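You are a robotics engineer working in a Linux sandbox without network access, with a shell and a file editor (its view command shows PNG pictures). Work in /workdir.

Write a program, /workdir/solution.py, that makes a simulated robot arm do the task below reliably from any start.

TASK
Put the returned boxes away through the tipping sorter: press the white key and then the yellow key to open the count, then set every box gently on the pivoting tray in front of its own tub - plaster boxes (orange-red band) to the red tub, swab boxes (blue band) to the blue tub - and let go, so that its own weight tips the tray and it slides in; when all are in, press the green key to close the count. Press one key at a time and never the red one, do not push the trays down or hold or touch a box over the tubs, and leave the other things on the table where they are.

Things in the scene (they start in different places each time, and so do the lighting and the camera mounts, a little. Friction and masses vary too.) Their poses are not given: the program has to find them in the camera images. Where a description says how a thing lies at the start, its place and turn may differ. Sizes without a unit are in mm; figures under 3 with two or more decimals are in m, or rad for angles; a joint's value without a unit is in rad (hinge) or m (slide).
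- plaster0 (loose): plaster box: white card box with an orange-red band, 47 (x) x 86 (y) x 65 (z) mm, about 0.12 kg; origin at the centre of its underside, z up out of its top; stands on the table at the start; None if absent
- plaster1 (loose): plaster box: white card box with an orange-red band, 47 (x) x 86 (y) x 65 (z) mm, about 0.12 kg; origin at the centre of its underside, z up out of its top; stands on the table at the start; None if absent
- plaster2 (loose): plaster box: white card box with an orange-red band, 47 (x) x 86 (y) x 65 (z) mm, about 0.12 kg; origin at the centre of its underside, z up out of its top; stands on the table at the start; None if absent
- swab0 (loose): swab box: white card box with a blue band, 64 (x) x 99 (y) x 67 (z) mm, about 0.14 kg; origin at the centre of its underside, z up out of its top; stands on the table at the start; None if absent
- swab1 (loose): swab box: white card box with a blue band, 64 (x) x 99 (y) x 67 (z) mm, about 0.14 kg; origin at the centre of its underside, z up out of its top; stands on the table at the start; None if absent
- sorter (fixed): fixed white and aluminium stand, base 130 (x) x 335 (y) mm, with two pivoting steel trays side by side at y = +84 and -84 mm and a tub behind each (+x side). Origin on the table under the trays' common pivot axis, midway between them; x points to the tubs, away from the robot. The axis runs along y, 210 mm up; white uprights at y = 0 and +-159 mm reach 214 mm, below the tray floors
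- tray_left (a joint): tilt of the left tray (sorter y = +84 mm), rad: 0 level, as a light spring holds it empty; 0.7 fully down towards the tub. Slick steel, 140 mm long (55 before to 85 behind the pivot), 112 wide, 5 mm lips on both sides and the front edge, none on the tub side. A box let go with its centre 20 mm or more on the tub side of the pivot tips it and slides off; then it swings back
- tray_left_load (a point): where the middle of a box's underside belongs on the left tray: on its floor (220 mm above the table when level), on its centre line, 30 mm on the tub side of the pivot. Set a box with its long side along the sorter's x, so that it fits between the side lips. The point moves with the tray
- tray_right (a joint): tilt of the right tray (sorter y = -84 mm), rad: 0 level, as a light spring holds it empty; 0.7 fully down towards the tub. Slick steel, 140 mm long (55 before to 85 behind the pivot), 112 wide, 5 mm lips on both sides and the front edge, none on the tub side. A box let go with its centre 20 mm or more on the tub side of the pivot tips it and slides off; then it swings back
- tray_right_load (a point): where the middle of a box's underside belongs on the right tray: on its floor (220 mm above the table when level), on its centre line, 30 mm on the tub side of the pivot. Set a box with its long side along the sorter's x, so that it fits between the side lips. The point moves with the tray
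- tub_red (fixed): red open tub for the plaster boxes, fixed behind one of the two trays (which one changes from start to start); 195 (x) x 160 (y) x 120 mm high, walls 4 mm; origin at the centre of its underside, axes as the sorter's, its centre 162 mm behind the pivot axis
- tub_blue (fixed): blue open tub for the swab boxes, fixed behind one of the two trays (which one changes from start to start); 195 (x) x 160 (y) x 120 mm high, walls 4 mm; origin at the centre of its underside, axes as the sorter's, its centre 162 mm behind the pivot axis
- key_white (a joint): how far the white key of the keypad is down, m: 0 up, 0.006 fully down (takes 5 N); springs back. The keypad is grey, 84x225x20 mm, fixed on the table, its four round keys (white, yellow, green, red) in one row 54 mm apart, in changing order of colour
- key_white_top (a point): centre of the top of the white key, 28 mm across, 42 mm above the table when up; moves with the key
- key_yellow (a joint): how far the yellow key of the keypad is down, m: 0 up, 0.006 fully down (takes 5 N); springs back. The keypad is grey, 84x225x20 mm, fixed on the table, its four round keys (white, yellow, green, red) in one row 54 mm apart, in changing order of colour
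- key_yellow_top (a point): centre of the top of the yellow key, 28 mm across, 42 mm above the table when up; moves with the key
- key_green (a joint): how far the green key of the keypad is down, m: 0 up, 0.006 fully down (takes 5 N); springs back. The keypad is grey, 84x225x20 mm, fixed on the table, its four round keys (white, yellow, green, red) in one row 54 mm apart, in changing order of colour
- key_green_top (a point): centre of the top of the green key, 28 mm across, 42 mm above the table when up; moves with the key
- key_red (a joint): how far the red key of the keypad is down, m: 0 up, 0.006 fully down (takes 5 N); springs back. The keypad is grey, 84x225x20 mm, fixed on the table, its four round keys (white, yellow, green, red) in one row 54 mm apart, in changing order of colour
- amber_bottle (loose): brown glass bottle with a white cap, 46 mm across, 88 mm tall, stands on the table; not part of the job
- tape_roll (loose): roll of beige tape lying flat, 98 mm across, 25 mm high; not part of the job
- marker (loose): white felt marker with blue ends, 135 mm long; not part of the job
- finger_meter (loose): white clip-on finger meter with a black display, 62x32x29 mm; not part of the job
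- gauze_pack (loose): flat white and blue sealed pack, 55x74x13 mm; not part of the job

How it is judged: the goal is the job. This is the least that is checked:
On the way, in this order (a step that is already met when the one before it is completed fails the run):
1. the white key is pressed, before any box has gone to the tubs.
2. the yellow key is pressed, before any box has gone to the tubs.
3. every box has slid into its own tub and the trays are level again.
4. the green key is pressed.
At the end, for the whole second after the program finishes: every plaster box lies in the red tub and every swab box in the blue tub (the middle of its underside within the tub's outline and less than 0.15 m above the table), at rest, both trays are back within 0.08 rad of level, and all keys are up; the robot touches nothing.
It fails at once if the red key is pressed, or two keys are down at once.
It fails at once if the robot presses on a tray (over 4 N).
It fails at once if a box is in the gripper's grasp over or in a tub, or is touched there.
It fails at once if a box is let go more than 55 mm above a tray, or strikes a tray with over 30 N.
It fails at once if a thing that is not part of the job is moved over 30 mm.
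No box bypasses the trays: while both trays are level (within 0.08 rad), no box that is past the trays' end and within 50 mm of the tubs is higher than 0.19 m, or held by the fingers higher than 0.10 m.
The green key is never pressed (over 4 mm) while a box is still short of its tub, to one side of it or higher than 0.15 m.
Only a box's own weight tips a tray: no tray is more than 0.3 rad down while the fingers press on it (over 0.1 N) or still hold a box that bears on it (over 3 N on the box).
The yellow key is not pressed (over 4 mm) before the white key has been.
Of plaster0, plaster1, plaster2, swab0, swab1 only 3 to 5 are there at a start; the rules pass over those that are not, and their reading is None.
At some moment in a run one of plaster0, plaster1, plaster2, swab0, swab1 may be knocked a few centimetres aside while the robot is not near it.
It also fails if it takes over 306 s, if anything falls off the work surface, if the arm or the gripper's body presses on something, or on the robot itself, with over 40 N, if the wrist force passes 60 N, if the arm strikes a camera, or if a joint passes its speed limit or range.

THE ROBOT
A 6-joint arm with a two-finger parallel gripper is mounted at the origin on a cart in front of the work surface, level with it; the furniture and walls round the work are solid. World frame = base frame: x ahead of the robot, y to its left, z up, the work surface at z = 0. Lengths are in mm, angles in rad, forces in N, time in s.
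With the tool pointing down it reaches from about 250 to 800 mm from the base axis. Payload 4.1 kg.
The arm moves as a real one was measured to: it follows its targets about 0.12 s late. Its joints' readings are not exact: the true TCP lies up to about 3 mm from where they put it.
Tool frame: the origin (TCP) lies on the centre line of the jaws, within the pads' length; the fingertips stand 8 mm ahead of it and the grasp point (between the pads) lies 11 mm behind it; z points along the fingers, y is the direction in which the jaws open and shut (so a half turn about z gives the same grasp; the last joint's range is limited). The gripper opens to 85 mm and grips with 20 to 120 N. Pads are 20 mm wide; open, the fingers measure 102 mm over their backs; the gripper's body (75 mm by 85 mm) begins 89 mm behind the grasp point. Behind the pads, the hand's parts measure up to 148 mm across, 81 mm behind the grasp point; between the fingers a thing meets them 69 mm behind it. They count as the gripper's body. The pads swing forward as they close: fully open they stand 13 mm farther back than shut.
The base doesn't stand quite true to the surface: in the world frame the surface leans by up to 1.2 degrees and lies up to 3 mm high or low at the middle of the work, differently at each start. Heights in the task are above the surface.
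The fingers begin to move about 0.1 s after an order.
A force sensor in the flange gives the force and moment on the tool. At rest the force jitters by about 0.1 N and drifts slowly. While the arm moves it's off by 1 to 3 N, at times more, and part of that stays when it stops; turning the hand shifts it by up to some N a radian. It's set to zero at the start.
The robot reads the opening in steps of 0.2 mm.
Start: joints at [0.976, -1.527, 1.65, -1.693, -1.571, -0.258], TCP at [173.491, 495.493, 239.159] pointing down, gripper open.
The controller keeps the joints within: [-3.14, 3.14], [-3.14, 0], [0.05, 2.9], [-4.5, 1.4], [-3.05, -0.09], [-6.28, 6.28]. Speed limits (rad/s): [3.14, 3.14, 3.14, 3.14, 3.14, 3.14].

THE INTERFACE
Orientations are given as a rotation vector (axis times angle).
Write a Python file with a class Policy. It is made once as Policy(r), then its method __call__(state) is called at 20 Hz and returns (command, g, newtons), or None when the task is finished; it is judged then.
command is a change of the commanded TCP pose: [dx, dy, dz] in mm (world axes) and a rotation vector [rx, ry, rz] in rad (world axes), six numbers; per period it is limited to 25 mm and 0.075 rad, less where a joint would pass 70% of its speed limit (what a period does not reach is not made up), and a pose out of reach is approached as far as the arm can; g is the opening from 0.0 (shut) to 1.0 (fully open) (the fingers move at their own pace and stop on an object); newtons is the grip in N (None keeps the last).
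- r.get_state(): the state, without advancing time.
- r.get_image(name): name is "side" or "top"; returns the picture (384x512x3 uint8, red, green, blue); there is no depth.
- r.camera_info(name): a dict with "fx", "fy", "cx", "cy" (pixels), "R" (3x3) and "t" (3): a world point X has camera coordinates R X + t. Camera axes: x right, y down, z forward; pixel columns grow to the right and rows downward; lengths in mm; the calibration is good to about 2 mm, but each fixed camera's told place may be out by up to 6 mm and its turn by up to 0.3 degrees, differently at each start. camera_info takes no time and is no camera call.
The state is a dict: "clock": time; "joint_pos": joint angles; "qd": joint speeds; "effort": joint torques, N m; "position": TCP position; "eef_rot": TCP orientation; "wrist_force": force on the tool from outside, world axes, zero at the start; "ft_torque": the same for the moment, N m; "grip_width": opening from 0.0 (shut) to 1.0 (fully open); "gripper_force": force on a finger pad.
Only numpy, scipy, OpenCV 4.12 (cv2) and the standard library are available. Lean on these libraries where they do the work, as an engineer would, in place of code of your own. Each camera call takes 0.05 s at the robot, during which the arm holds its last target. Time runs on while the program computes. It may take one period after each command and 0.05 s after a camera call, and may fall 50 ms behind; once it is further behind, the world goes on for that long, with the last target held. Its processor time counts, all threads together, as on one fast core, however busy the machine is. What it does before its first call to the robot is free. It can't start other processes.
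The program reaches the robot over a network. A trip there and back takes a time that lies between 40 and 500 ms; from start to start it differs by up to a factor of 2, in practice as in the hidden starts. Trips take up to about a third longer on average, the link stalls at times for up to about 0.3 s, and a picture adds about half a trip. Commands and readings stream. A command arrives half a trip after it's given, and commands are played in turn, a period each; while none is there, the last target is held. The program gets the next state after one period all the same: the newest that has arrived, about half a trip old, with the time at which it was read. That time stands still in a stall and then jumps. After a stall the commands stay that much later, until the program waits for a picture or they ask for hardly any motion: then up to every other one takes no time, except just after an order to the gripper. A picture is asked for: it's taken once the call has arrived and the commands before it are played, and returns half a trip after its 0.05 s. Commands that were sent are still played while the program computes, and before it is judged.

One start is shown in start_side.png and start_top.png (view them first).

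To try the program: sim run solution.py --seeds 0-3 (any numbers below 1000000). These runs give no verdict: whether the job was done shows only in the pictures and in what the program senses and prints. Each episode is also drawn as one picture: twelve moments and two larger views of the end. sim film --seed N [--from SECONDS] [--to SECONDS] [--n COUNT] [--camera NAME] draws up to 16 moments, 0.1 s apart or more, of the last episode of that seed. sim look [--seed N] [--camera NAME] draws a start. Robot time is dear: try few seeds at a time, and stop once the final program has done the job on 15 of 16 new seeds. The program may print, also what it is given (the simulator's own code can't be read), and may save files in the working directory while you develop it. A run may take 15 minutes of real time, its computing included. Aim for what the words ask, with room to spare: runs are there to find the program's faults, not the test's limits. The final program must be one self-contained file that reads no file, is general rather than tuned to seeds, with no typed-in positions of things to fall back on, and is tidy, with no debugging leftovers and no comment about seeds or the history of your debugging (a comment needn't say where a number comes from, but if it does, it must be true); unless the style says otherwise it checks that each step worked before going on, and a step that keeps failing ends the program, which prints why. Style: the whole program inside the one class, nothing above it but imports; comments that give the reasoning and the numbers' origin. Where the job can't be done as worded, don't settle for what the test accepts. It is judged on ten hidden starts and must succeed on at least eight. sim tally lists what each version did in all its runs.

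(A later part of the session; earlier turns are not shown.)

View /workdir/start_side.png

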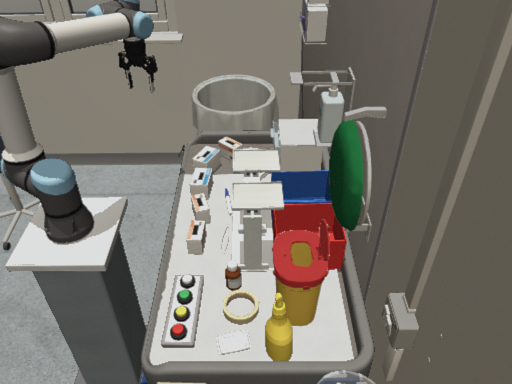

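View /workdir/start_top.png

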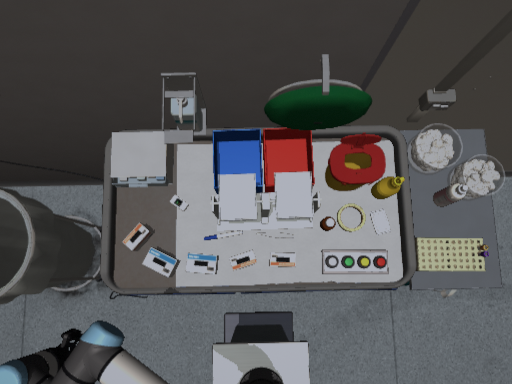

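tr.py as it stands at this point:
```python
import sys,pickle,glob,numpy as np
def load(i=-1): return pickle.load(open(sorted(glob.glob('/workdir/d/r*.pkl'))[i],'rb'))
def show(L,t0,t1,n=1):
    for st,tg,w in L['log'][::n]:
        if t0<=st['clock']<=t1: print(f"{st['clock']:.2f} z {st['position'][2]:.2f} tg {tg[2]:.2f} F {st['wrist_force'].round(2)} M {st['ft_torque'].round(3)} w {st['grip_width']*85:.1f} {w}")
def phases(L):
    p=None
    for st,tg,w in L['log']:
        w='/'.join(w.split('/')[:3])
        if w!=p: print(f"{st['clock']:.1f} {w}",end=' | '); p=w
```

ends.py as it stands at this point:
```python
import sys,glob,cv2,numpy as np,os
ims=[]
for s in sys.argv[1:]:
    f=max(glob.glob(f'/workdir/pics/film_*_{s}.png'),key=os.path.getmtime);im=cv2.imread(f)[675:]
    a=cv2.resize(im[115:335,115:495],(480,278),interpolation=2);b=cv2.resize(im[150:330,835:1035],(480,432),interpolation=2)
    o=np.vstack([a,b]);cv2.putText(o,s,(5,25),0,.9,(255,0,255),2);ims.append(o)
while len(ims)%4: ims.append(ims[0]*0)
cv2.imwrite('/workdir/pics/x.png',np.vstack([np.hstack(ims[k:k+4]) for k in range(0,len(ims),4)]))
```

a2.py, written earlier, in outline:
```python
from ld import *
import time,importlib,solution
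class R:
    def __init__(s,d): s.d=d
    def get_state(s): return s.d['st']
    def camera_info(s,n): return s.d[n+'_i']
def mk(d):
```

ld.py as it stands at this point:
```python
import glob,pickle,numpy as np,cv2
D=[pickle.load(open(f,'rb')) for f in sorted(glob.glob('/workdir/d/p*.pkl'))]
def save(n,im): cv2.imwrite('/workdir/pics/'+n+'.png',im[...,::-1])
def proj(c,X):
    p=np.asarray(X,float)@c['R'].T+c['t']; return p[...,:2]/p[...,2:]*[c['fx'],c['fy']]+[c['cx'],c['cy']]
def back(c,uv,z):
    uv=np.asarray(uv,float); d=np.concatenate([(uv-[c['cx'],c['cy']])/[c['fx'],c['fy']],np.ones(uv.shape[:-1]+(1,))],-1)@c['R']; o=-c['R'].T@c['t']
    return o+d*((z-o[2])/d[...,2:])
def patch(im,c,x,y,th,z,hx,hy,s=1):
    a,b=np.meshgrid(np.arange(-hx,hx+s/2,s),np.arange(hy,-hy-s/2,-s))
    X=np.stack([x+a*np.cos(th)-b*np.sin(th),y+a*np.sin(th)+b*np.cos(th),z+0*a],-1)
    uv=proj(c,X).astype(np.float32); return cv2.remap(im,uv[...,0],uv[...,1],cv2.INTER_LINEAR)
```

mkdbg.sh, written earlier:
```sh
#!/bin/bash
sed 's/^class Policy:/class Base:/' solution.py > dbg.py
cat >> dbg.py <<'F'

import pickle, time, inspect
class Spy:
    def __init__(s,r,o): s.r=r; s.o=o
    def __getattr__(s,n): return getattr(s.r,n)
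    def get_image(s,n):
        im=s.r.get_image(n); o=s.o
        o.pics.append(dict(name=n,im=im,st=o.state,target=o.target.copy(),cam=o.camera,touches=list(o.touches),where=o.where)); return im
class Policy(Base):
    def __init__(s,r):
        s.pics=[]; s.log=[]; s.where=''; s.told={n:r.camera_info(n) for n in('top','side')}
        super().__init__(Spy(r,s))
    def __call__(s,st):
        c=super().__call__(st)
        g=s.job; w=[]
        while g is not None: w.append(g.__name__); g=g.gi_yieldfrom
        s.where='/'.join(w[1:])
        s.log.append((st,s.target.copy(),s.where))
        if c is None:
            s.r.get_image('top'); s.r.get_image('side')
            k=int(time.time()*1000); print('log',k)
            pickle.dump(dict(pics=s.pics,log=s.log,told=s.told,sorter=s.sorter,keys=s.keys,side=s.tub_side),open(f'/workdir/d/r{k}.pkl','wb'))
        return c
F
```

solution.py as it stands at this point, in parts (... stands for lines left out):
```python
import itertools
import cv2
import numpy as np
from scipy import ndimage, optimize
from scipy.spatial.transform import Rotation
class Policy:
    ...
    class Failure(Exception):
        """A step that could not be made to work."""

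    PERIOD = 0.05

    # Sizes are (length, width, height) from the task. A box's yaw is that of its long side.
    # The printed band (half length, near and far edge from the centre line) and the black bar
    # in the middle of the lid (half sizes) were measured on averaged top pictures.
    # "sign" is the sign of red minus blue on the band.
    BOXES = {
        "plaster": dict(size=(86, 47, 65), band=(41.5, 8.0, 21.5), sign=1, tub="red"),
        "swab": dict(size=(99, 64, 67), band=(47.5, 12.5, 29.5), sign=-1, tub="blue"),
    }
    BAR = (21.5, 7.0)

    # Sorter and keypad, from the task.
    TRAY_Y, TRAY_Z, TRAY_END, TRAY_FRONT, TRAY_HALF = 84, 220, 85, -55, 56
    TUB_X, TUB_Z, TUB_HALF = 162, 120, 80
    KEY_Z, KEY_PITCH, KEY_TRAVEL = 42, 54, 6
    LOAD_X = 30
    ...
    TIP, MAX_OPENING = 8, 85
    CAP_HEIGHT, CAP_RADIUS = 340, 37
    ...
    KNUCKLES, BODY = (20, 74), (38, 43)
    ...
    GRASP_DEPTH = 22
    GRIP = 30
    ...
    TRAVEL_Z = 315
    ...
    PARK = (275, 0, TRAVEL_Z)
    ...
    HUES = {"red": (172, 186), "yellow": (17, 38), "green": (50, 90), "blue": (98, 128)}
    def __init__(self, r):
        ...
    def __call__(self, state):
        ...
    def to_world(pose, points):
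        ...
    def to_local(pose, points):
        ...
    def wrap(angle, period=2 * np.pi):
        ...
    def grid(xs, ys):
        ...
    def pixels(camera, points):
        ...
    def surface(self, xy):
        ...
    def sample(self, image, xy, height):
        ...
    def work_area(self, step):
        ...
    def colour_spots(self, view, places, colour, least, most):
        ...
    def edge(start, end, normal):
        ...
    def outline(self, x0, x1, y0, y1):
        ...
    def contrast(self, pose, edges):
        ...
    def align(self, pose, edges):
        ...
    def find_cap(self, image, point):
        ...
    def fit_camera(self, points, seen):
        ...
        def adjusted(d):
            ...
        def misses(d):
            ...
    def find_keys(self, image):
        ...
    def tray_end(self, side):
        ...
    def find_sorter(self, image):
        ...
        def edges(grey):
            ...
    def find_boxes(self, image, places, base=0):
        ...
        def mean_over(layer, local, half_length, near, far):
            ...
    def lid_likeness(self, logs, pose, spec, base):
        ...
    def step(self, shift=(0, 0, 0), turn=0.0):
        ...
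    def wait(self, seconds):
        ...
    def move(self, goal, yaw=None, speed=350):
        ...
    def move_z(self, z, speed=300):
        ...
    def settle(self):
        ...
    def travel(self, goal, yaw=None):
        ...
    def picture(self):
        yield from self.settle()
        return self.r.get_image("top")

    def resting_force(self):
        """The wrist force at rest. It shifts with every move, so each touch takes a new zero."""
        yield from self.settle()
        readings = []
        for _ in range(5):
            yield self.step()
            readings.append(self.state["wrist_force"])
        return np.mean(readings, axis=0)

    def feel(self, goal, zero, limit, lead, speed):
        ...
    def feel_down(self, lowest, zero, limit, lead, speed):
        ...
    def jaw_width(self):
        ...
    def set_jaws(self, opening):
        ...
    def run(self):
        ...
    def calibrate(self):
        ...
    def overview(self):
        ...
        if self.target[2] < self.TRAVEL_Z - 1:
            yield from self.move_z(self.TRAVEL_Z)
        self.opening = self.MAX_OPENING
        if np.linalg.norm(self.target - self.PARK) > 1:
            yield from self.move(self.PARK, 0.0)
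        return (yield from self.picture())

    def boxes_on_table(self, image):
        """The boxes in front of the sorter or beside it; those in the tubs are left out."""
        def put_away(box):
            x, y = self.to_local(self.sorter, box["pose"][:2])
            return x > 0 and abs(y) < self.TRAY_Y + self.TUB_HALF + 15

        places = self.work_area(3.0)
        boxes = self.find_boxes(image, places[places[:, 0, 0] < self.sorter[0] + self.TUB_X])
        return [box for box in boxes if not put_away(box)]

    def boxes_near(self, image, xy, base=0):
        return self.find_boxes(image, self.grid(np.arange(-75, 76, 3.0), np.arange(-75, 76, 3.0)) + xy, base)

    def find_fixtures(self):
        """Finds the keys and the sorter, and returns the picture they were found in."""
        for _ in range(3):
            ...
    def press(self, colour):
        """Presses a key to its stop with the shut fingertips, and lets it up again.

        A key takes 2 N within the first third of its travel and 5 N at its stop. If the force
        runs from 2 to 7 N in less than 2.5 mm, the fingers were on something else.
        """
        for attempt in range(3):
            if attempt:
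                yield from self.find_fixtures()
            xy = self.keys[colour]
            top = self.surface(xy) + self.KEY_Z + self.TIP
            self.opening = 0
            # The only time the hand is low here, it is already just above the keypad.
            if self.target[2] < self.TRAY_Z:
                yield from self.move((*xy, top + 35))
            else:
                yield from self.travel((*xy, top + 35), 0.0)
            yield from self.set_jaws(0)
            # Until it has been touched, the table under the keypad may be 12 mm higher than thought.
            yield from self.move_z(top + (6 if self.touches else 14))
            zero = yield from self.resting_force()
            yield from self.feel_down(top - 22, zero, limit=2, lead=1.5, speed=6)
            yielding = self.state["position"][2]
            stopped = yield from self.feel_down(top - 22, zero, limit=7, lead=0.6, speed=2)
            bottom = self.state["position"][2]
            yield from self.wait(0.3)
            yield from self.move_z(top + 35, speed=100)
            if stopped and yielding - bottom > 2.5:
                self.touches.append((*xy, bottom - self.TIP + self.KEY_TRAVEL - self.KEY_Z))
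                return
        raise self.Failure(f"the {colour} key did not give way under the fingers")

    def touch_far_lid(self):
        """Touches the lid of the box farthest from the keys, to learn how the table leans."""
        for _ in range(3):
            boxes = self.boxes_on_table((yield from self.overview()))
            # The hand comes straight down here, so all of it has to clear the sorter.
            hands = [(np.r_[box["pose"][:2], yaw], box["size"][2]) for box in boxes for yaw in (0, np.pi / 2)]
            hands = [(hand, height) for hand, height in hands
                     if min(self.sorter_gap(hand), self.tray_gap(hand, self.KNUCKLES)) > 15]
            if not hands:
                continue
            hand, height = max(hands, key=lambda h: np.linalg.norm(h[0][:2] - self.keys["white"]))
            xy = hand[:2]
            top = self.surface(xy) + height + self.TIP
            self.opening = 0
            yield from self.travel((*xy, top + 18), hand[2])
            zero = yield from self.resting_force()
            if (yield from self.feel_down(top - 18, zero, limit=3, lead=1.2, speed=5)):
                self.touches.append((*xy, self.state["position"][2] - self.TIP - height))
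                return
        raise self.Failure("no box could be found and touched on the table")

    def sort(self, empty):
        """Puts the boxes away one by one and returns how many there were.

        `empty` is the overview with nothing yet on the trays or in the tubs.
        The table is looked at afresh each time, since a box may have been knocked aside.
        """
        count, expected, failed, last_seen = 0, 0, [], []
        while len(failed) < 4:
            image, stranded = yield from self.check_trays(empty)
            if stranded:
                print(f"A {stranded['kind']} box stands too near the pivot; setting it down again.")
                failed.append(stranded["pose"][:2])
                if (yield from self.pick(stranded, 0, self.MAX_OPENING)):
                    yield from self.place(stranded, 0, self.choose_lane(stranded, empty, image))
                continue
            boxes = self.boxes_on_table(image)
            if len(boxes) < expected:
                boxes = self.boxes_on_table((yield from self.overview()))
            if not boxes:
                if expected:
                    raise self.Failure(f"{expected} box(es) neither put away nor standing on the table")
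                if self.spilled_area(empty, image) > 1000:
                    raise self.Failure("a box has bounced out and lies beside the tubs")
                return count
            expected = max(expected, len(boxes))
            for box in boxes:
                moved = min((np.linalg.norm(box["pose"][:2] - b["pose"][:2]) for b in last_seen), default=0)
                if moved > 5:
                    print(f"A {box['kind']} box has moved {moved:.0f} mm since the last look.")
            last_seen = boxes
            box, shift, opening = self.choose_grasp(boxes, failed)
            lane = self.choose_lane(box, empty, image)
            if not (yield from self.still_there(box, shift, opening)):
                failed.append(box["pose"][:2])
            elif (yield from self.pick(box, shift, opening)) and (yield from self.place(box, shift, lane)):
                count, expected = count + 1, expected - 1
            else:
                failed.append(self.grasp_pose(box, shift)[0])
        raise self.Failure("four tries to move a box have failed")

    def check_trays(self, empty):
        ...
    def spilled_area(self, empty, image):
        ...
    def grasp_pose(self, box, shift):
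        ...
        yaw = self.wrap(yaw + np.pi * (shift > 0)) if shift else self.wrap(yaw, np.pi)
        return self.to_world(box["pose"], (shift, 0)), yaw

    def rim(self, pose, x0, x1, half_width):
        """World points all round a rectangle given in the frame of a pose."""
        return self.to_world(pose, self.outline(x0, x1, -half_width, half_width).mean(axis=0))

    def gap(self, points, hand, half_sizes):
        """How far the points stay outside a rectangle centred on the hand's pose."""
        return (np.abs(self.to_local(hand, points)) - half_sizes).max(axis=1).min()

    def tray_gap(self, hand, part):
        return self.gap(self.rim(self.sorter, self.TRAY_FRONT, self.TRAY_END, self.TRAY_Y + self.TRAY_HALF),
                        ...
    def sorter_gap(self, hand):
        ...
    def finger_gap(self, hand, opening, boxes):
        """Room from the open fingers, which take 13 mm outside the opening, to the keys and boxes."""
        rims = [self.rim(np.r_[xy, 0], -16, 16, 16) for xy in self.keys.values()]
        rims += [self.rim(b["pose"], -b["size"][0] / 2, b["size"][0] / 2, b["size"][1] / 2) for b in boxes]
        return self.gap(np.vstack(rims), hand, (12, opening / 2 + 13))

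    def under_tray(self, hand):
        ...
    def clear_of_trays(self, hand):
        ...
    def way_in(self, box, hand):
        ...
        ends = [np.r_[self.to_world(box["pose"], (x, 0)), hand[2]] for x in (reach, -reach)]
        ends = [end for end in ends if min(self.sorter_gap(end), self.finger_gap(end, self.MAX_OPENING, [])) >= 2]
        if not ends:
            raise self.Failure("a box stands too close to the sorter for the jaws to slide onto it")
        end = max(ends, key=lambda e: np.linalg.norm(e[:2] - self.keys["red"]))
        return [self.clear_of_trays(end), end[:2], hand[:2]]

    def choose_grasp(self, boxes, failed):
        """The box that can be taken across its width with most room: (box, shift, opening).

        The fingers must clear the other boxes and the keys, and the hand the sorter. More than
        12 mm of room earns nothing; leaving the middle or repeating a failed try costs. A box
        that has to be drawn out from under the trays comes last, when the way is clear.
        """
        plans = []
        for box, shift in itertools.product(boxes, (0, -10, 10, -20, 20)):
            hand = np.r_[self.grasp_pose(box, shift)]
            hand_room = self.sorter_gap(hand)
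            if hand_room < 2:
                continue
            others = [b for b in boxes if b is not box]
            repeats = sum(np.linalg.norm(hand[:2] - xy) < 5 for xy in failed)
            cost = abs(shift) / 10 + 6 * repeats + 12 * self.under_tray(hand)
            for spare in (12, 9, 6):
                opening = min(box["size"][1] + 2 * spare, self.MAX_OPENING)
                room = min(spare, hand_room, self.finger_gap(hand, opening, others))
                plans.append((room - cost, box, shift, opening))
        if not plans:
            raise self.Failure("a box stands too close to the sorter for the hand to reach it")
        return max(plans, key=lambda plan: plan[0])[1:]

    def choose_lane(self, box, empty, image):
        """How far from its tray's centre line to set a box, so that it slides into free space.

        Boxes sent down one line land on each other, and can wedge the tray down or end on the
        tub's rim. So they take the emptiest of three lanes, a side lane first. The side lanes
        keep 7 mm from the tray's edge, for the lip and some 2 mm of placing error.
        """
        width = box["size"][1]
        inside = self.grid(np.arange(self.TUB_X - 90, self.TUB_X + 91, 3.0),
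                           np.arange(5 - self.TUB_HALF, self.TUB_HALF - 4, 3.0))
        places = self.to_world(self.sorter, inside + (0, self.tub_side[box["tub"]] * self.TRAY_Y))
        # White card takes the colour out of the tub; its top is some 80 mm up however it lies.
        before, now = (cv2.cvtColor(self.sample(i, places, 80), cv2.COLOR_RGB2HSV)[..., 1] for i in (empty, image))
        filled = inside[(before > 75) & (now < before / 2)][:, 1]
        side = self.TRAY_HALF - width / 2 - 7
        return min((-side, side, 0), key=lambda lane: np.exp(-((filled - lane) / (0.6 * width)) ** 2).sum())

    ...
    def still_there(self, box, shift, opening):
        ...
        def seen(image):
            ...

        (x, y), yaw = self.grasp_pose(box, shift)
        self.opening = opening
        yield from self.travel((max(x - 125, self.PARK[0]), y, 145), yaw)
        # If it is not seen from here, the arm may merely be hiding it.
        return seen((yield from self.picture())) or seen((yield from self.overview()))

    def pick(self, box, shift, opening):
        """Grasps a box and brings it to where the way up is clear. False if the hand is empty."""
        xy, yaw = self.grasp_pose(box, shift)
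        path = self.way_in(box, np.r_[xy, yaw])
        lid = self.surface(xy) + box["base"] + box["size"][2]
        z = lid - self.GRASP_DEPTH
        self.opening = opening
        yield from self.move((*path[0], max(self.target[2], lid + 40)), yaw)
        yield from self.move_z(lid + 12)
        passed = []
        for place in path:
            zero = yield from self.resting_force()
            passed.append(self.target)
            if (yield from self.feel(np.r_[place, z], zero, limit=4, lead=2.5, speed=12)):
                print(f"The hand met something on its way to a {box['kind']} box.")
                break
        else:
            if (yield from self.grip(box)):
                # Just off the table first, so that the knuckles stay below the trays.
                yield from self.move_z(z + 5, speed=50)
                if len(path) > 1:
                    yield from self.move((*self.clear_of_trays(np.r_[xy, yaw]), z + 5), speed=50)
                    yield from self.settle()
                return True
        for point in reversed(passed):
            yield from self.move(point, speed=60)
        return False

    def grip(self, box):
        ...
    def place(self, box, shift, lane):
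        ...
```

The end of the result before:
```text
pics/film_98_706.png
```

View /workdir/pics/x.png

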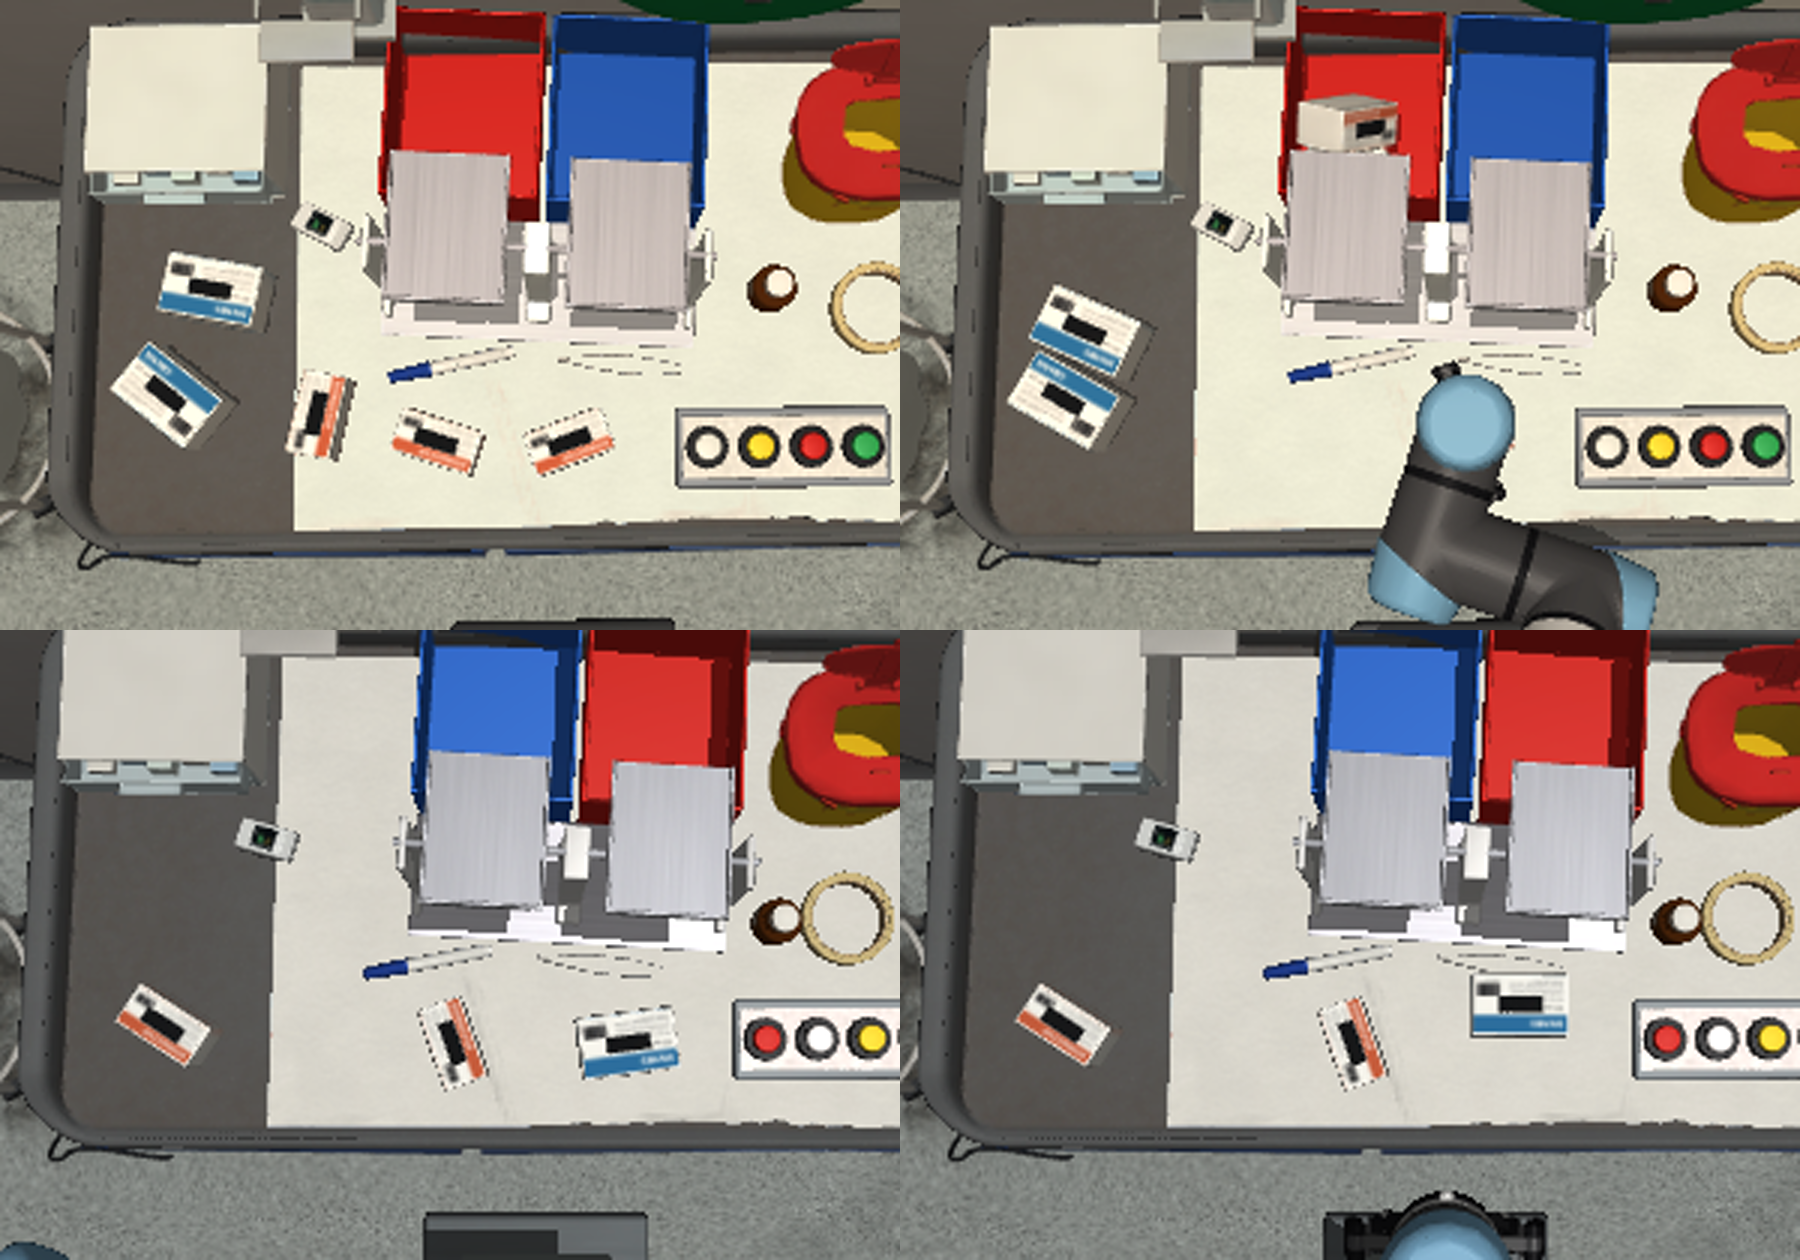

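```bash
cd /workdir; ./mkdbg.sh; sim run dbg.py --seeds 706 | grep -v -e drawn -e printed; python3 -c "
from tr import *
L=load();g=L['log'];print(L['sorter'],L['pics'][-1]['touches'])
F=np.array([e[0]['wrist_force'] for e in g]);d=np.linalg.norm(F[3:]-F[:-3],axis=1);k=int(np.argmax(np.linalg.norm(F,axis=1)))
for st,tg,w in g[k-60:k+60:2]: print(round(st['clock'],1),st['position'].round(1),st['wrist_force'].round(1),st['ft_torque'].round(2),round(st['grip_width']*85),w)"
```

```text
seed 706: ran (158.28 s, 7.32 s of it while the program computed)
  peaks (forces smoothed over 0.04 s; joint_speed as a share of its limit): {'wrist_N': 35.79, 'joint_speed': 0.45}
    Done at 156 s: 3 boxes put away, count closed.
    log 1799230460337
1 run
[ 5.95832960e+02 -2.95950193e+01 -4.21634987e-02] [(np.float64(433.15739981411633), np.float64(-282.4293028981655), np.float64(0.17057449516636325)), (np.float64(433.7350199551693), np.float64(-336.1345046272993), np.float64(-0.06064455111305023)), (np.float64(442.7471642919756), np.float64(377.36658307802253), np.float64(2.974913329225984)), (np.float64(434.4010470410897), np.float64(-389.8293474542516), np.float64(-0.25955568155698927))]
122.8 [466.9 -60.5  45.9] [ 0.9  1.  -0.4] [-0.01  0.01  0.  ] 85 sort/pick/feel
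122.8 [466.9 -61.4  45.9] [0.8 0.7 0.1] [-0.03  0.01  0.02] 85 sort/pick/feel
123.0 [466.8 -62.3  45.9] [0.6 1.1 0.6] [-0.03  0.    0.02] 85 sort/pick/feel
123.0 [466.8 -63.2  45.9] [ 1.   1.2 -0. ] [-0.02  0.    0.02] 85 sort/pick/feel
123.2 [466.8 -64.1  45.9] [0.5 1.3 0. ] [-0.03  0.01  0.02] 85 sort/pick/feel
123.2 [466.8 -64.9  45.9] [1.  1.6 0. ] [-0.03  0.02  0.02] 85 sort/pick/feel
123.3 [466.8 -65.9  45.9] [ 0.7  1.3 -0.1] [-0.03  0.01  0.02] 85 sort/pick/feel
123.5 [466.8 -66.8  45.9] [ 1.   1.3 -0.1] [-0.03  0.01  0.03] 85 sort/pick/feel
123.5 [466.8 -67.7  45.9] [0.8 1.3 0.2] [-0.03  0.01  0.02] 85 sort/pick/feel
123.7 [466.7 -68.5  45.9] [ 1.1  1.4 -0. ] [-0.03  0.01  0.03] 85 sort/pick/feel
123.8 [466.7 -69.4  45.9] [0.6 1.3 0. ] [-0.03  0.    0.02] 85 sort/pick/feel
123.8 [466.7 -70.3  45.9] [0.9 0.9 0.1] [-0.02  0.01  0.02] 85 sort/pick/feel
124.0 [466.7 -71.2  45.9] [0.7 1.1 0.2] [-0.02  0.    0.01] 85 sort/pick/feel
124.0 [466.7 -72.1  45.9] [0.5 1.3 0.2] [-0.02 -0.    0.02] 85 sort/pick/feel
124.1 [466.7 -72.9  45.9] [0.7 0.7 0.2] [-0.02  0.01  0.02] 85 sort/pick/feel
124.2 [466.7 -73.9  45.9] [1.2 1.6 0.4] [-0.03  0.01  0.02] 85 sort/pick/feel
124.3 [466.7 -74.6  45.9] [1.2 1.2 0.5] [-0.03  0.01  0.02] 85 sort/pick/feel
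124.5 [466.7 -75.4  45.9] [1.4 1.  0.3] [-0.03  0.02  0.02] 85 sort/pick/feel
124.5 [466.6 -76.3  45.9] [1.  0.9 0.2] [-0.03  0.01  0.02] 85 sort/pick/feel
124.7 [466.6 -77.1  45.9] [1.3 0.8 0.3] [-0.02  0.01  0.02] 85 sort/pick/feel
124.8 [466.6 -77.9  45.9] [1.5 1.1 0.1] [-0.03  0.01  0.02] 85 sort/pick/feel
124.8 [466.6 -78.3  45.9] [1.2 1.2 0.4] [-0.03  0.02  0.02] 85 sort/pick/grip
125.0 [466.6 -78.4  45.9] [1.4 1.2 0.2] [-0.04  0.01  0.03] 85 sort/pick/grip
125.0 [466.6 -78.4  45.9] [ 1.4  0.9 -0. ] [-0.03  0.01  0.02] 83 sort/pick/grip
125.2 [466.6 -78.4  45.9] [1.3 1.2 0.1] [-0.03  0.01  0.01] 80 sort/pick/grip
125.2 [466.6 -78.4  45.9] [1.3 1.4 0.2] [-0.03 -0.    0.03] 77 sort/pick/grip
125.3 [466.6 -78.4  45.9] [1.4 1.1 0.2] [-0.03  0.01  0.02] 74 sort/pick/grip
125.5 [466.6 -78.4  46. ] [1.4 1.4 0.1] [-0.02  0.01  0.03] 71 sort/pick/grip
125.5 [466.6 -78.4  45.9] [-3.   1.8  5.1] [0.18 1.39 0.03] 68 sort/pick/grip
125.7 [465.8 -78.4  45.8] [-16.5   3.5  18.5] [0.67 5.76 0.07] 65 sort/pick/grip
125.8 [465.3 -78.4  46. ] [-23.9   5.3  29. ] [1.1  7.8  0.11] 63 sort/pick/grip/set_jaws
125.8 [465.3 -78.4  46.1] [-22.6   4.9  26. ] [0.96 7.44 0.11] 63 sort/pick/grip/set_jaws
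126.0 [465.3 -78.4  46.1] [-22.5   4.8  26.1] [0.96 7.42 0.12] 63 sort/pick/grip/set_jaws
126.0 [465.3 -78.4  46.1] [-22.5   4.9  25.9] [0.97 7.43 0.11] 63 sort/pick/grip/set_jaws
126.2 [465.3 -78.4  46.1] [-22.5   5.   26. ] [0.97 7.43 0.11] 63 sort/pick/grip/set_jaws
126.2 [465.3 -78.4  46.1] [-22.6   5.1  25.8] [0.96 7.42 0.11] 63 sort/pick/grip/set_jaws
126.3 [465.3 -78.4  46.1] [-22.7   5.2  26.1] [0.96 7.43 0.11] 63 sort/pick/grip/set_jaws
126.5 [465.3 -78.4  46.1] [-22.7   5.2  26.2] [0.97 7.42 0.11] 63 sort/pick/grip/set_jaws
126.5 [465.3 -78.4  46. ] [-22.4   4.9  25.9] [0.97 7.43 0.11] 63 sort/pick/grip/set_jaws
126.7 [465.3 -78.4  46. ] [-22.6   5.   26. ] [0.96 7.42 0.11] 63 sort/pick/grip/set_jaws
126.8 [465.3 -78.4  46.1] [-22.5   5.1  26. ] [0.97 7.43 0.11] 63 sort/pick/grip/set_jaws
126.8 [465.3 -78.4  46.1] [-22.7   4.9  26. ] [0.96 7.44 0.11] 63 sort/pick/grip/set_jaws
127.0 [465.3 -78.4  46.1] [-22.6   5.   25.8] [0.97 7.42 0.11] 63 sort/pick/move_z/move
127.0 [465.3 -78.4  46. ] [-22.5   4.9  26.1] [0.97 7.42 0.11] 63 sort/pick/move_z/move
127.2 [465.3 -78.4  46.1] [-20.7   4.3  22.1] [0.78 6.95 0.09] 63 sort/pick/move_z/move
127.2 [465.1 -78.3  46.5] [-11.    1.    1.2] [-0.16  4.22 -0.08] 62 sort/pick/move_z/move
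127.3 [465.1 -78.2  47.6] [-8.5  1.2 -3.6] [-0.06  3.38 -0.04] 62 sort/pick/move
127.5 [465.1 -78.1  49. ] [-8.6  1.5 -3. ] [-0.    3.46 -0.04] 62 sort/pick/move
127.5 [465.  -78.2  49.9] [-6.7  0.9 -2.9] [-0.02  2.82 -0.03] 62 sort/pick/move
127.7 [464.3 -78.2  50.5] [ 2.1  1.1 -1. ] [-0.02 -0.08  0.02] 62 sort/pick/move
127.8 [461.2 -78.1  50.8] [ 1.6  0.5 -1.7] [-0.01 -0.01  0.02] 62 sort/pick/move
127.8 [457.  -77.9  50.8] [ 1.   1.1 -0.8] [-0.04  0.02  0.02] 62 sort/pick/settle
128.0 [453.5 -77.8  50.8] [ 1.3  1.2 -1.4] [-0.02  0.07  0.03] 62 sort/pick/settle
128.1 [452.  -77.7  50.9] [ 0.7  1.2 -1.5] [-0.02  0.04  0.01] 62 sort/pick/settle
128.2 [451.6 -77.7  50.9] [ 0.7  0.7 -1.5] [-0.02  0.01  0.01] 62 sort/place/travel/move_z/move
128.2 [451.5 -77.7  50.9] [ 0.9  0.9 -1.5] [-0.02  0.01  0.01] 62 sort/place/travel/move_z/move
128.3 [451.4 -77.6  52.5] [ 0.9  1.3 -2.5] [-0.02  0.01  0.02] 62 sort/place/travel/move_z/move
128.4 [451.3 -77.7  59. ] [ 1.   1.3 -3. ] [-0.02  0.02  0.02] 62 sort/place/travel/move_z/move
128.6 [451.4 -77.6  71.4] [ 1.7  0.9 -1.5] [-0.03  0.01  0.02] 62 sort/place/travel/move_z/move
128.7 [451.6 -77.7  89.5] [ 0.9  0.9 -1.3] [-0.02  0.01  0.02] 62 sort/place/travel/move_z/move
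```

```bash
cd /workdir; python3 - <<'E'
s=open('solution.py').read()
def rp(a,b):
    global s
    assert s.count(a)==1,a
    s=s.replace(a,b)
rp('''    # "sign" is the sign of red minus blue on the band.
''','''    # "sign" is the sign of red minus blue on the band; for "lane" see choose_lane.
''')
rp('sign=1, tub="red")','sign=1, tub="red", lane=0)')
rp('sign=-1, tub="blue")','sign=-1, tub="blue", lane=17)')
rp("    GRIP = 30\n","    # The least the gripper offers, and some 15 times a box's weight.\n    GRIP = 20\n")
a=s.index('        Boxes sent down one line land'); b=s.index('        inside = self.grid(np.arange(self.TUB_X - 90')
s=s[:a]+'''        A swab box that meets the other one head on can wedge the tray down or end on the tub's
        rim, so it takes the emptier side; 17 mm off centre keeps 7 mm from the tray's edge.
        Plaster boxes stay on the centre line: there may be three, and nearer the side one can
        glance off the pile and over the tub's wall.
        """
        width, side = box["size"][1], box["lane"]
        if not side:
            return 0
'''+s[b:]
rp("        side = self.TRAY_HALF - width / 2 - 7\n","")
rp("min((-side, side, 0), key","min((-side, side), key")

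a=s.index('    def boxes_on_table('); b=s.index('    def boxes_near(')
s=s[:a]+'''    def boxes_on_table(self, image):
        """The boxes short of the trays' ends. Beyond are the tubs, and fixtures in the arm's way."""
        places = self.work_area(3.0)
        boxes = self.find_boxes(image, places[places[:, 0, 0] < self.sorter[0] + self.TUB_X])
        return [box for box in boxes if self.to_local(self.sorter, box["pose"][:2])[0] < self.TRAY_END]

'''+s[b:]

rp('''        rims += [self.rim(b["pose"], -b["size"][0] / 2, b["size"][0] / 2, b["size"][1] / 2) for b in boxes]
        return self.gap(np.vstack(rims), hand, (12, opening / 2 + 13))
''','''        return self.gap(np.vstack(rims + [self.box_rim(box) for box in boxes]), hand, (12, opening / 2 + 13))
''')
rp('''    def gap(self, points''','''    def box_rim(self, box):
        length, width, _ = box["size"]
        return self.rim(box["pose"], -length / 2, length / 2, width / 2)

    def gap(self, points''')
a=s.index('    def choose_grasp('); b=s.index('    def choose_lane(')
s=s[:a]+'''    def grasps(self, box, others):
        """The ways to take a box across its width, as (room, shift, opening).

        The fingers must clear the box itself, the others and the keys, and the hand the sorter.
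        """
        for shift in (0, -10, 10, -20, 20):
            hand = np.r_[self.grasp_pose(box, shift)]
            hand_room = self.sorter_gap(hand)
            if hand_room < 2:
                continue
            for spare in (12, 9, 6):
                opening = min(box["size"][1] + 2 * spare, self.MAX_OPENING)
                yield min(spare, hand_room, self.finger_gap(hand, opening, others)), shift, opening

    def choose_grasp(self, boxes, failed):
        """The roomiest grasp of any box as (box, shift, opening), or None if the fingers fit nowhere.

        Leaving the middle or repeating a failed try costs. A box that has to be drawn out from
        under the trays comes last, when the way is clear.
        """
        plans = []
        for box in boxes:
            for room, shift, opening in self.grasps(box, [b for b in boxes if b is not box]):
                hand = np.r_[self.grasp_pose(box, shift)]
                repeats = sum(np.linalg.norm(hand[:2] - xy) < 5 for xy in failed)
                cost = abs(shift) / 10 + 6 * repeats + 12 * self.under_tray(hand)
                if room > 0:
                    plans.append((room - cost, box, shift, opening))
        return max(plans, key=lambda plan: plan[0])[1:] if plans else None

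    def choose_push(self, boxes, open_table):
        """A push along a box's length that frees it for the fingers: (box, hand's start pose, end).

        Short pushes are preferred, and those towards `open_table`, away from rims and clutter.
        """
        plans = []
        for box, way, distance, turn in itertools.product(boxes, (1, -1), (30, 45, 60, 75), (0, np.pi / 2)):
            others = [b for b in boxes if b is not box]
            length, width, _ = box["size"]
            # The shut fingers reach 10 mm from the TCP and come down 8 mm behind the box.
            start, end, centre = self.to_world(box["pose"], way * np.array(
                [(-length / 2 - 18, 0), (-length / 2 - 10 + distance, 0), (distance, 0)]))
            hands = [np.r_[xy, self.wrap(box["pose"][2] + turn, np.pi)] for xy in (start, end)]
            moved = dict(box, pose=np.r_[centre, box["pose"][2]])
            hand_fits = all(self.sorter_gap(hand) > 5 and not self.under_tray(hand)
                            and self.finger_gap(hand, 0, others) > 3 for hand in hands)
            # The box may rub along a neighbour, but not run into one.
            box_fits = all(self.gap(self.box_rim(b), moved["pose"], (length / 2, width / 2)) > -8 for b in others)
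            if hand_fits and box_fits and any(room >= 6 for room, _, _ in self.grasps(moved, others)):
                plans.append((distance + np.linalg.norm(centre - open_table), box, hands[0], end))
        if not plans:
            raise self.Failure("a box stands where the hand can neither grasp it nor push it free")
        return min(plans, key=lambda plan: plan[0])[1:]

'''+s[b:]
rp('''            last_seen = boxes
            box, shift, opening = self.choose_grasp(boxes, failed)
''','''            last_seen = boxes
            stood += [box["pose"][:2] for box in boxes]
            grasp = self.choose_grasp(boxes, failed)
            if grasp is None:
                # The middle of the places where boxes have stood is open table.
                box, start, end = self.choose_push(boxes, np.mean(stood, axis=0))
                print(f"There is no room for the fingers; pushing a {box['kind']} box free.")
                failed.append(box["pose"][:2])
                yield from self.push(box, start, end)
                continue
            box, shift, opening = grasp
''')
rp("count, expected, failed, last_seen = 0, 0, [], []\n        while len(failed) < 4:","count, expected, failed, last_seen, stood = 0, 0, [], [], []\n        while len(failed) < 5:")
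rp("four tries to move","five tries to move")
rp('''    def pick(self''','''    def push(self, box, start, end):
        """Pushes a box by its end with the shut fingers, at half its height so that it can't tip."""
        lid = self.surface(start[:2]) + box["size"][2]
        z = lid - self.GRASP_DEPTH
        self.opening = 0
        yield from self.travel((*start[:2], lid + self.TIP + 8), start[2])
        passed = self.target
        # A box slides at 1 or 2 N, so 5 N means that the fingers or the box are blocked.
        for goal in (np.r_[start[:2], z], np.r_[end, z]):
            zero = yield from self.resting_force()
            passed = self.target
            if (yield from self.feel(goal, zero, limit=5, lead=2.5, speed=12)):
                break
        # Back off before going up, so as not to drag the box's end along.
        back = passed - self.target
        yield from self.move(self.target + back * min(1, 6 / max(np.linalg.norm(back), 1)), speed=60)

    def pick(self''')
rp("        yield from self.travel((*start[:2], lid + self.TIP + 8), start[2])\n        passed = self.target\n","        yield from self.travel((*start[:2], lid + self.TIP + 8), start[2])\n")
rp('''        yield from self.settle()
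        # The pads swing down as they close, and at full speed they would jolt the box.
        while self.opening > width - 6:
            self.opening -= 1.5
            yield self.step()
''','''        zero = yield from self.resting_force()
        across = np.array([-np.sin(self.yaw), np.cos(self.yaw), 0])
        # The pads swing down as they close, and at full speed they would jolt the box. If it can't
        # slide to the middle of the jaws, the hand gives way instead, by at most 0.15 mm a period.
        while self.opening > width - 6:
            self.opening -= 1.5 if self.opening > width + 9 else 0.4
            force = (self.state["wrist_force"] - zero) @ across
            yield self.step(across * np.clip(0.01 * force, -0.15, 0.15) * (abs(force) > 2))
''')
open('solution.py','w').write(s)
E
./mkdbg.sh; sim run dbg.py --seeds 706,707 | grep -v -e drawn -e printed; python3 rep.py 2 | cut -c1-420; python3 ends.py 706 707
```

View /workdir/pics/x.png

```text
seed 706: ran (163.91 s, 7.44 s of it while the program computed)
  peaks (forces smoothed over 0.04 s; joint_speed as a share of its limit): {'wrist_N': 27.94, 'joint_speed': 0.45}
    Done at 162 s: 3 boxes put away, count closed.
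    log 1799234602165
seed 707: ran (235.28 s, 10.74 s of it while the program computed)
  peaks (forces smoothed over 0.04 s; joint_speed as a share of its limit): {'wrist_N': 14.13, 'joint_speed': 0.51}
    There is no room for the fingers; pushing a swab box free.
    A swab box has moved 75 mm since the last look.
    Done at 234 s: 5 boxes put away, count closed.
    log 1799234672291
2 run
d/r1799234602165.pkl
T 162 sorter [ 5.9577e+02 -2.9670e+01 -4.0000e-02] touch [ 0.2 -0.   3.  -0.2]
   press 15s F11.4 d20.1 | touch_far_lid 34s F0.9 d15.0 | pick 54s F4.4 d33.5 w46 | place 64s F2.8 d8.9 | pick 86s F10.8 d33.4 w46 | place 96s F2.4 d5.9 | pick 114s F20.9 d34.0 w63 | place 134s F2.5 d6.0 | press 149s F9.6 d11.9
   cap [[-0.4, -0.1], [0.2, -0.1], [0.5, 0.2], [-0.4, 0.1], [-0.6, -0.3], [0.4, 0.2], [0.1, -0.2], [0.2, 0.1]] dcam [-1.9  3.5  2.3]
d/r1799234672291.pkl
T 234 sorter [ 5.998e+02  2.226e+01 -5.000e-02] touch [-4.5 -5.3  3.2 -6.7]
   press 15s F13.2 d25.2 | touch_far_lid 32s F2.2 d15.4 | pick 50s F5.0 d33.5 w46 | place 60s F2.1 d9.0 | pick 82s F4.9 d33.3 w46 | place 91s F2.3 d5.6 | pick 109s F6.4 d33.5 w46 | place 119s F2.3 d7.6 | pick 165s F4.2 d33.5 w63 | place 174s F2.7 d7.3 | pick 196s F4.7 d33.4 w63 | place 206s F2.0 d5.9 | press 221s F11.6 d12.1
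   cap [[-0.5, 0.0], [0.1, -0.2], [0.6, 0.0], [-0.9, 0.0], [-0.3, -0.2], [0.8, 0.2], [-0.1, -0.1], [0.1, 0.3]] dcam [ 2.6 -0.1 -1.8]
   moved swab 75 by 159
```

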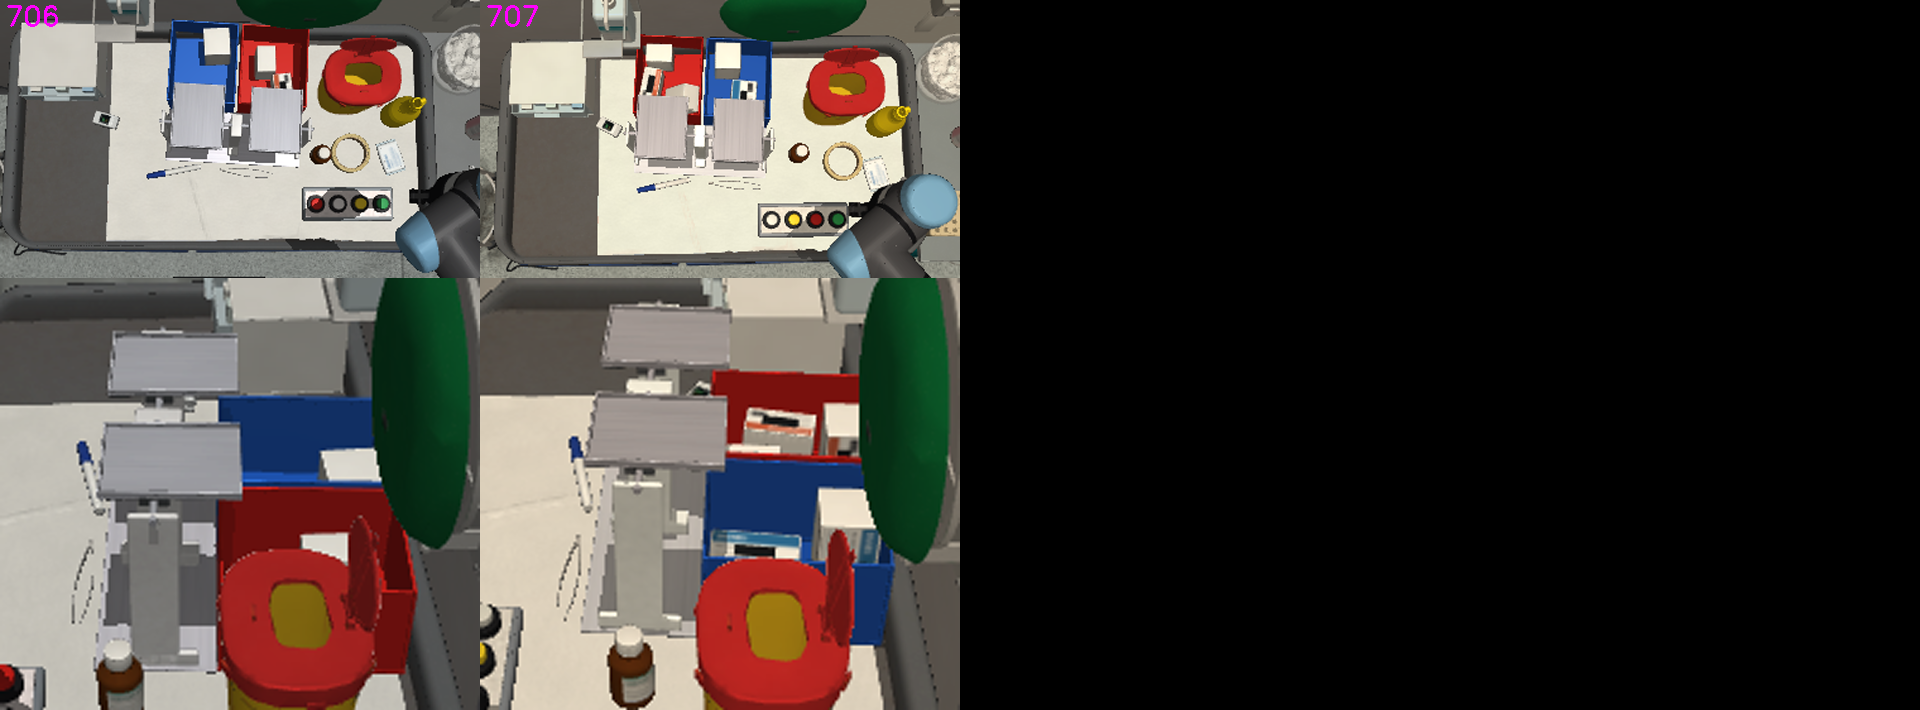

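```bash
cd /workdir; export OMP_NUM_THREADS=1 OPENBLAS_NUM_THREADS=1; python3 -c "
from tr import *
L=load(-2);g=L['log']
F=np.array([e[0]['wrist_force'] for e in g]);k=int(np.argmax(np.linalg.norm(F,axis=1)))
for st,tg,w in g[k-16:k+44:2]: print(round(st['clock'],1),st['position'].round(1),tg.round(1),st['wrist_force'].round(1),round(st['grip_width']*85,1),w)"
cat > mc.py <<'E'
from a2 import *
from ld import D
from multiprocessing import Pool
from collections import Counter
def one(k):
    cv2.setNumThreads(1);d=D[k];g=np.random.default_rng(k);C=Counter()
    P=mk(d);P.sorter=P.find_sorter(d['top'])[0];P.keys=P.find_keys(d['top']);B0=P.boxes_on_table(d['top'])
    for t in range(31):
        B=[dict(b) for b in B0]
        if t:
            b=B[g.integers(len(B))];a=g.uniform(0,6.28);tw=g.normal(0,.15)
            for s in range(int(g.uniform(35,70))):
                q=dict(b,pose=b['pose']+[np.cos(a),np.sin(a),tw/50]);h=np.array(b['size'][:2])/2;R=P.box_rim(q);loc=P.to_local(P.sorter,R)
                if any(P.gap(P.box_rim(o),q['pose'],h)<0 for o in B if o is not b) or R[:,0].min()<345 or ((loc[:,0]>-85)&(abs(loc[:,1])<165)).any() or min(np.linalg.norm(R-x,axis=1).min() for x in P.keys.values())<35: break
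                b['pose']=q['pose']
        mid=np.mean([b['pose'][:2] for b in B],0);tag='plain'
        try:
            for it in range(10):
                if not B:break
                gr=P.choose_grasp(B,[])
                if gr is None:
                    b,st,en=P.choose_push(B,mid);v=en-st[:2];b['pose']=b['pose']+np.r_[v*(1-8/np.linalg.norm(v)),0];tag='push';continue
                if len(P.way_in(gr[0],np.r_[P.grasp_pose(*gr[:2])]))>1 and tag=='plain':tag='under'
                B=[b for b in B if b is not gr[0]]
        except P.Failure as e: tag=str(e)[:70]+str(P.to_local(P.sorter,B[0]['pose'][:2]).round(-1))
        C[('knock ' if t else 'none ')+tag]+=1
    return C
if __name__=='__main__':
    for k,v in sum(Pool(4).map(one,range(len(D))),Counter()).most_common():print(v,k)
E
python3 mc.py
```

```text
130.5 [466.6 -78.4  45.9] [466.6 -78.4  46. ] [ 1.1  0.8 -0.2] 69.9 sort/pick/grip
130.6 [466.6 -78.4  46. ] [466.6 -78.4  46. ] [ 1.3  0.8 -0.2] 69.1 sort/pick/grip
130.7 [466.5 -78.4  45.9] [466.6 -78.4  46. ] [-0.6  1.1  1.8] 68.3 sort/pick/grip
130.8 [466.3 -78.4  45.9] [466.5 -78.4  46. ] [-3.6  1.5  5.1] 67.5 sort/pick/grip
130.9 [466.1 -78.3  45.9] [466.4 -78.4  46. ] [-7.3  2.3  9.7] 66.8 sort/pick/grip
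131.0 [465.9 -78.4  45.9] [466.2 -78.3  46. ] [-10.5   2.4  12.8] 66.0 sort/pick/grip
131.1 [465.6 -78.4  46. ] [465.9 -78.3  46. ] [-13.5   3.   16.8] 65.2 sort/pick/grip
131.2 [465.3 -78.4  46. ] [465.6 -78.3  46. ] [-15.9   3.4  19. ] 64.4 sort/pick/grip
131.3 [465.1 -78.4  46. ] [465.3 -78.3  46. ] [-16.9   3.8  20.9] 63.7 sort/pick/grip
131.4 [465.  -78.4  46.1] [465.  -78.3  46. ] [-14.2   3.8  19.2] 63.3 sort/pick/grip
131.5 [464.9 -78.4  46.2] [464.7 -78.3  46. ] [-10.9   3.8  16.6] 63.3 sort/pick/grip
131.6 [464.8 -78.4  46.2] [464.5 -78.3  46. ] [-7.6  3.2 14.3] 63.2 sort/pick/grip
131.7 [464.7 -78.4  46.2] [464.4 -78.3  46. ] [-4.8  2.8 12.2] 63.2 sort/pick/grip
131.8 [464.6 -78.4  46.2] [464.3 -78.3  46. ] [-3.2  2.7 10.8] 63.2 sort/pick/grip/set_jaws
131.9 [464.5 -78.4  46.3] [464.3 -78.3  46. ] [-1.8  2.7  9.7] 63.2 sort/pick/grip/set_jaws
132.0 [464.5 -78.4  46.3] [464.3 -78.3  46. ] [-1.3  2.5  9.1] 63.2 sort/pick/grip/set_jaws
132.1 [464.5 -78.4  46.3] [464.3 -78.3  46. ] [-1.2  2.5  9. ] 63.2 sort/pick/grip/set_jaws
132.2 [464.5 -78.4  46.3] [464.3 -78.3  46. ] [-1.3  2.5  8.9] 63.2 sort/pick/grip/set_jaws
132.3 [464.4 -78.4  46.3] [464.3 -78.3  46. ] [-1.2  2.3  8.8] 63.2 sort/pick/grip/set_jaws
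132.4 [464.5 -78.4  46.3] [464.3 -78.3  46. ] [-1.2  2.4  9. ] 63.2 sort/pick/grip/set_jaws
132.5 [464.4 -78.4  46.3] [464.3 -78.3  46. ] [-1.3  2.4  9. ] 63.2 sort/pick/grip/set_jaws
132.6 [464.5 -78.4  46.3] [464.3 -78.3  46. ] [-0.9  2.5  8.7] 63.2 sort/pick/grip/set_jaws
132.7 [464.5 -78.4  46.3] [464.3 -78.3  46. ] [-1.1  2.5  8.9] 63.2 sort/pick/grip/set_jaws
132.8 [464.5 -78.4  46.3] [464.3 -78.3  46. ] [-1.2  2.5  9. ] 63.2 sort/pick/grip/set_jaws
132.9 [464.5 -78.4  46.3] [464.3 -78.3  46. ] [-1.1  2.5  9. ] 63.2 sort/pick/grip/set_jaws
133.0 [464.5 -78.4  46.3] [464.3 -78.3  46.1] [-1.3  2.6  8.9] 63.2 sort/pick/move_z/move
133.1 [464.5 -78.4  46.3] [464.3 -78.3  47.5] [-1.2  2.5  8.8] 63.2 sort/pick/move_z/move
133.2 [464.5 -78.4  46.3] [464.3 -78.3  49.4] [-0.7  2.3  7.7] 63.2 sort/pick/move_z/move
133.3 [464.2 -78.3  46.6] [464.3 -78.3  50.8] [ 0.8  1.3 -1.7] 63.0 sort/pick/move_z/move
133.4 [464.2 -78.3  47.9] [463.9 -78.3  51. ] [ 1.3  0.9 -1.5] 63.0 sort/pick/move
1229 knock plain
78 knock under
44 none plain
12 knock push
1 knock a box stands where the hand can neither grasp it nor push it free[-30. 210.]
```

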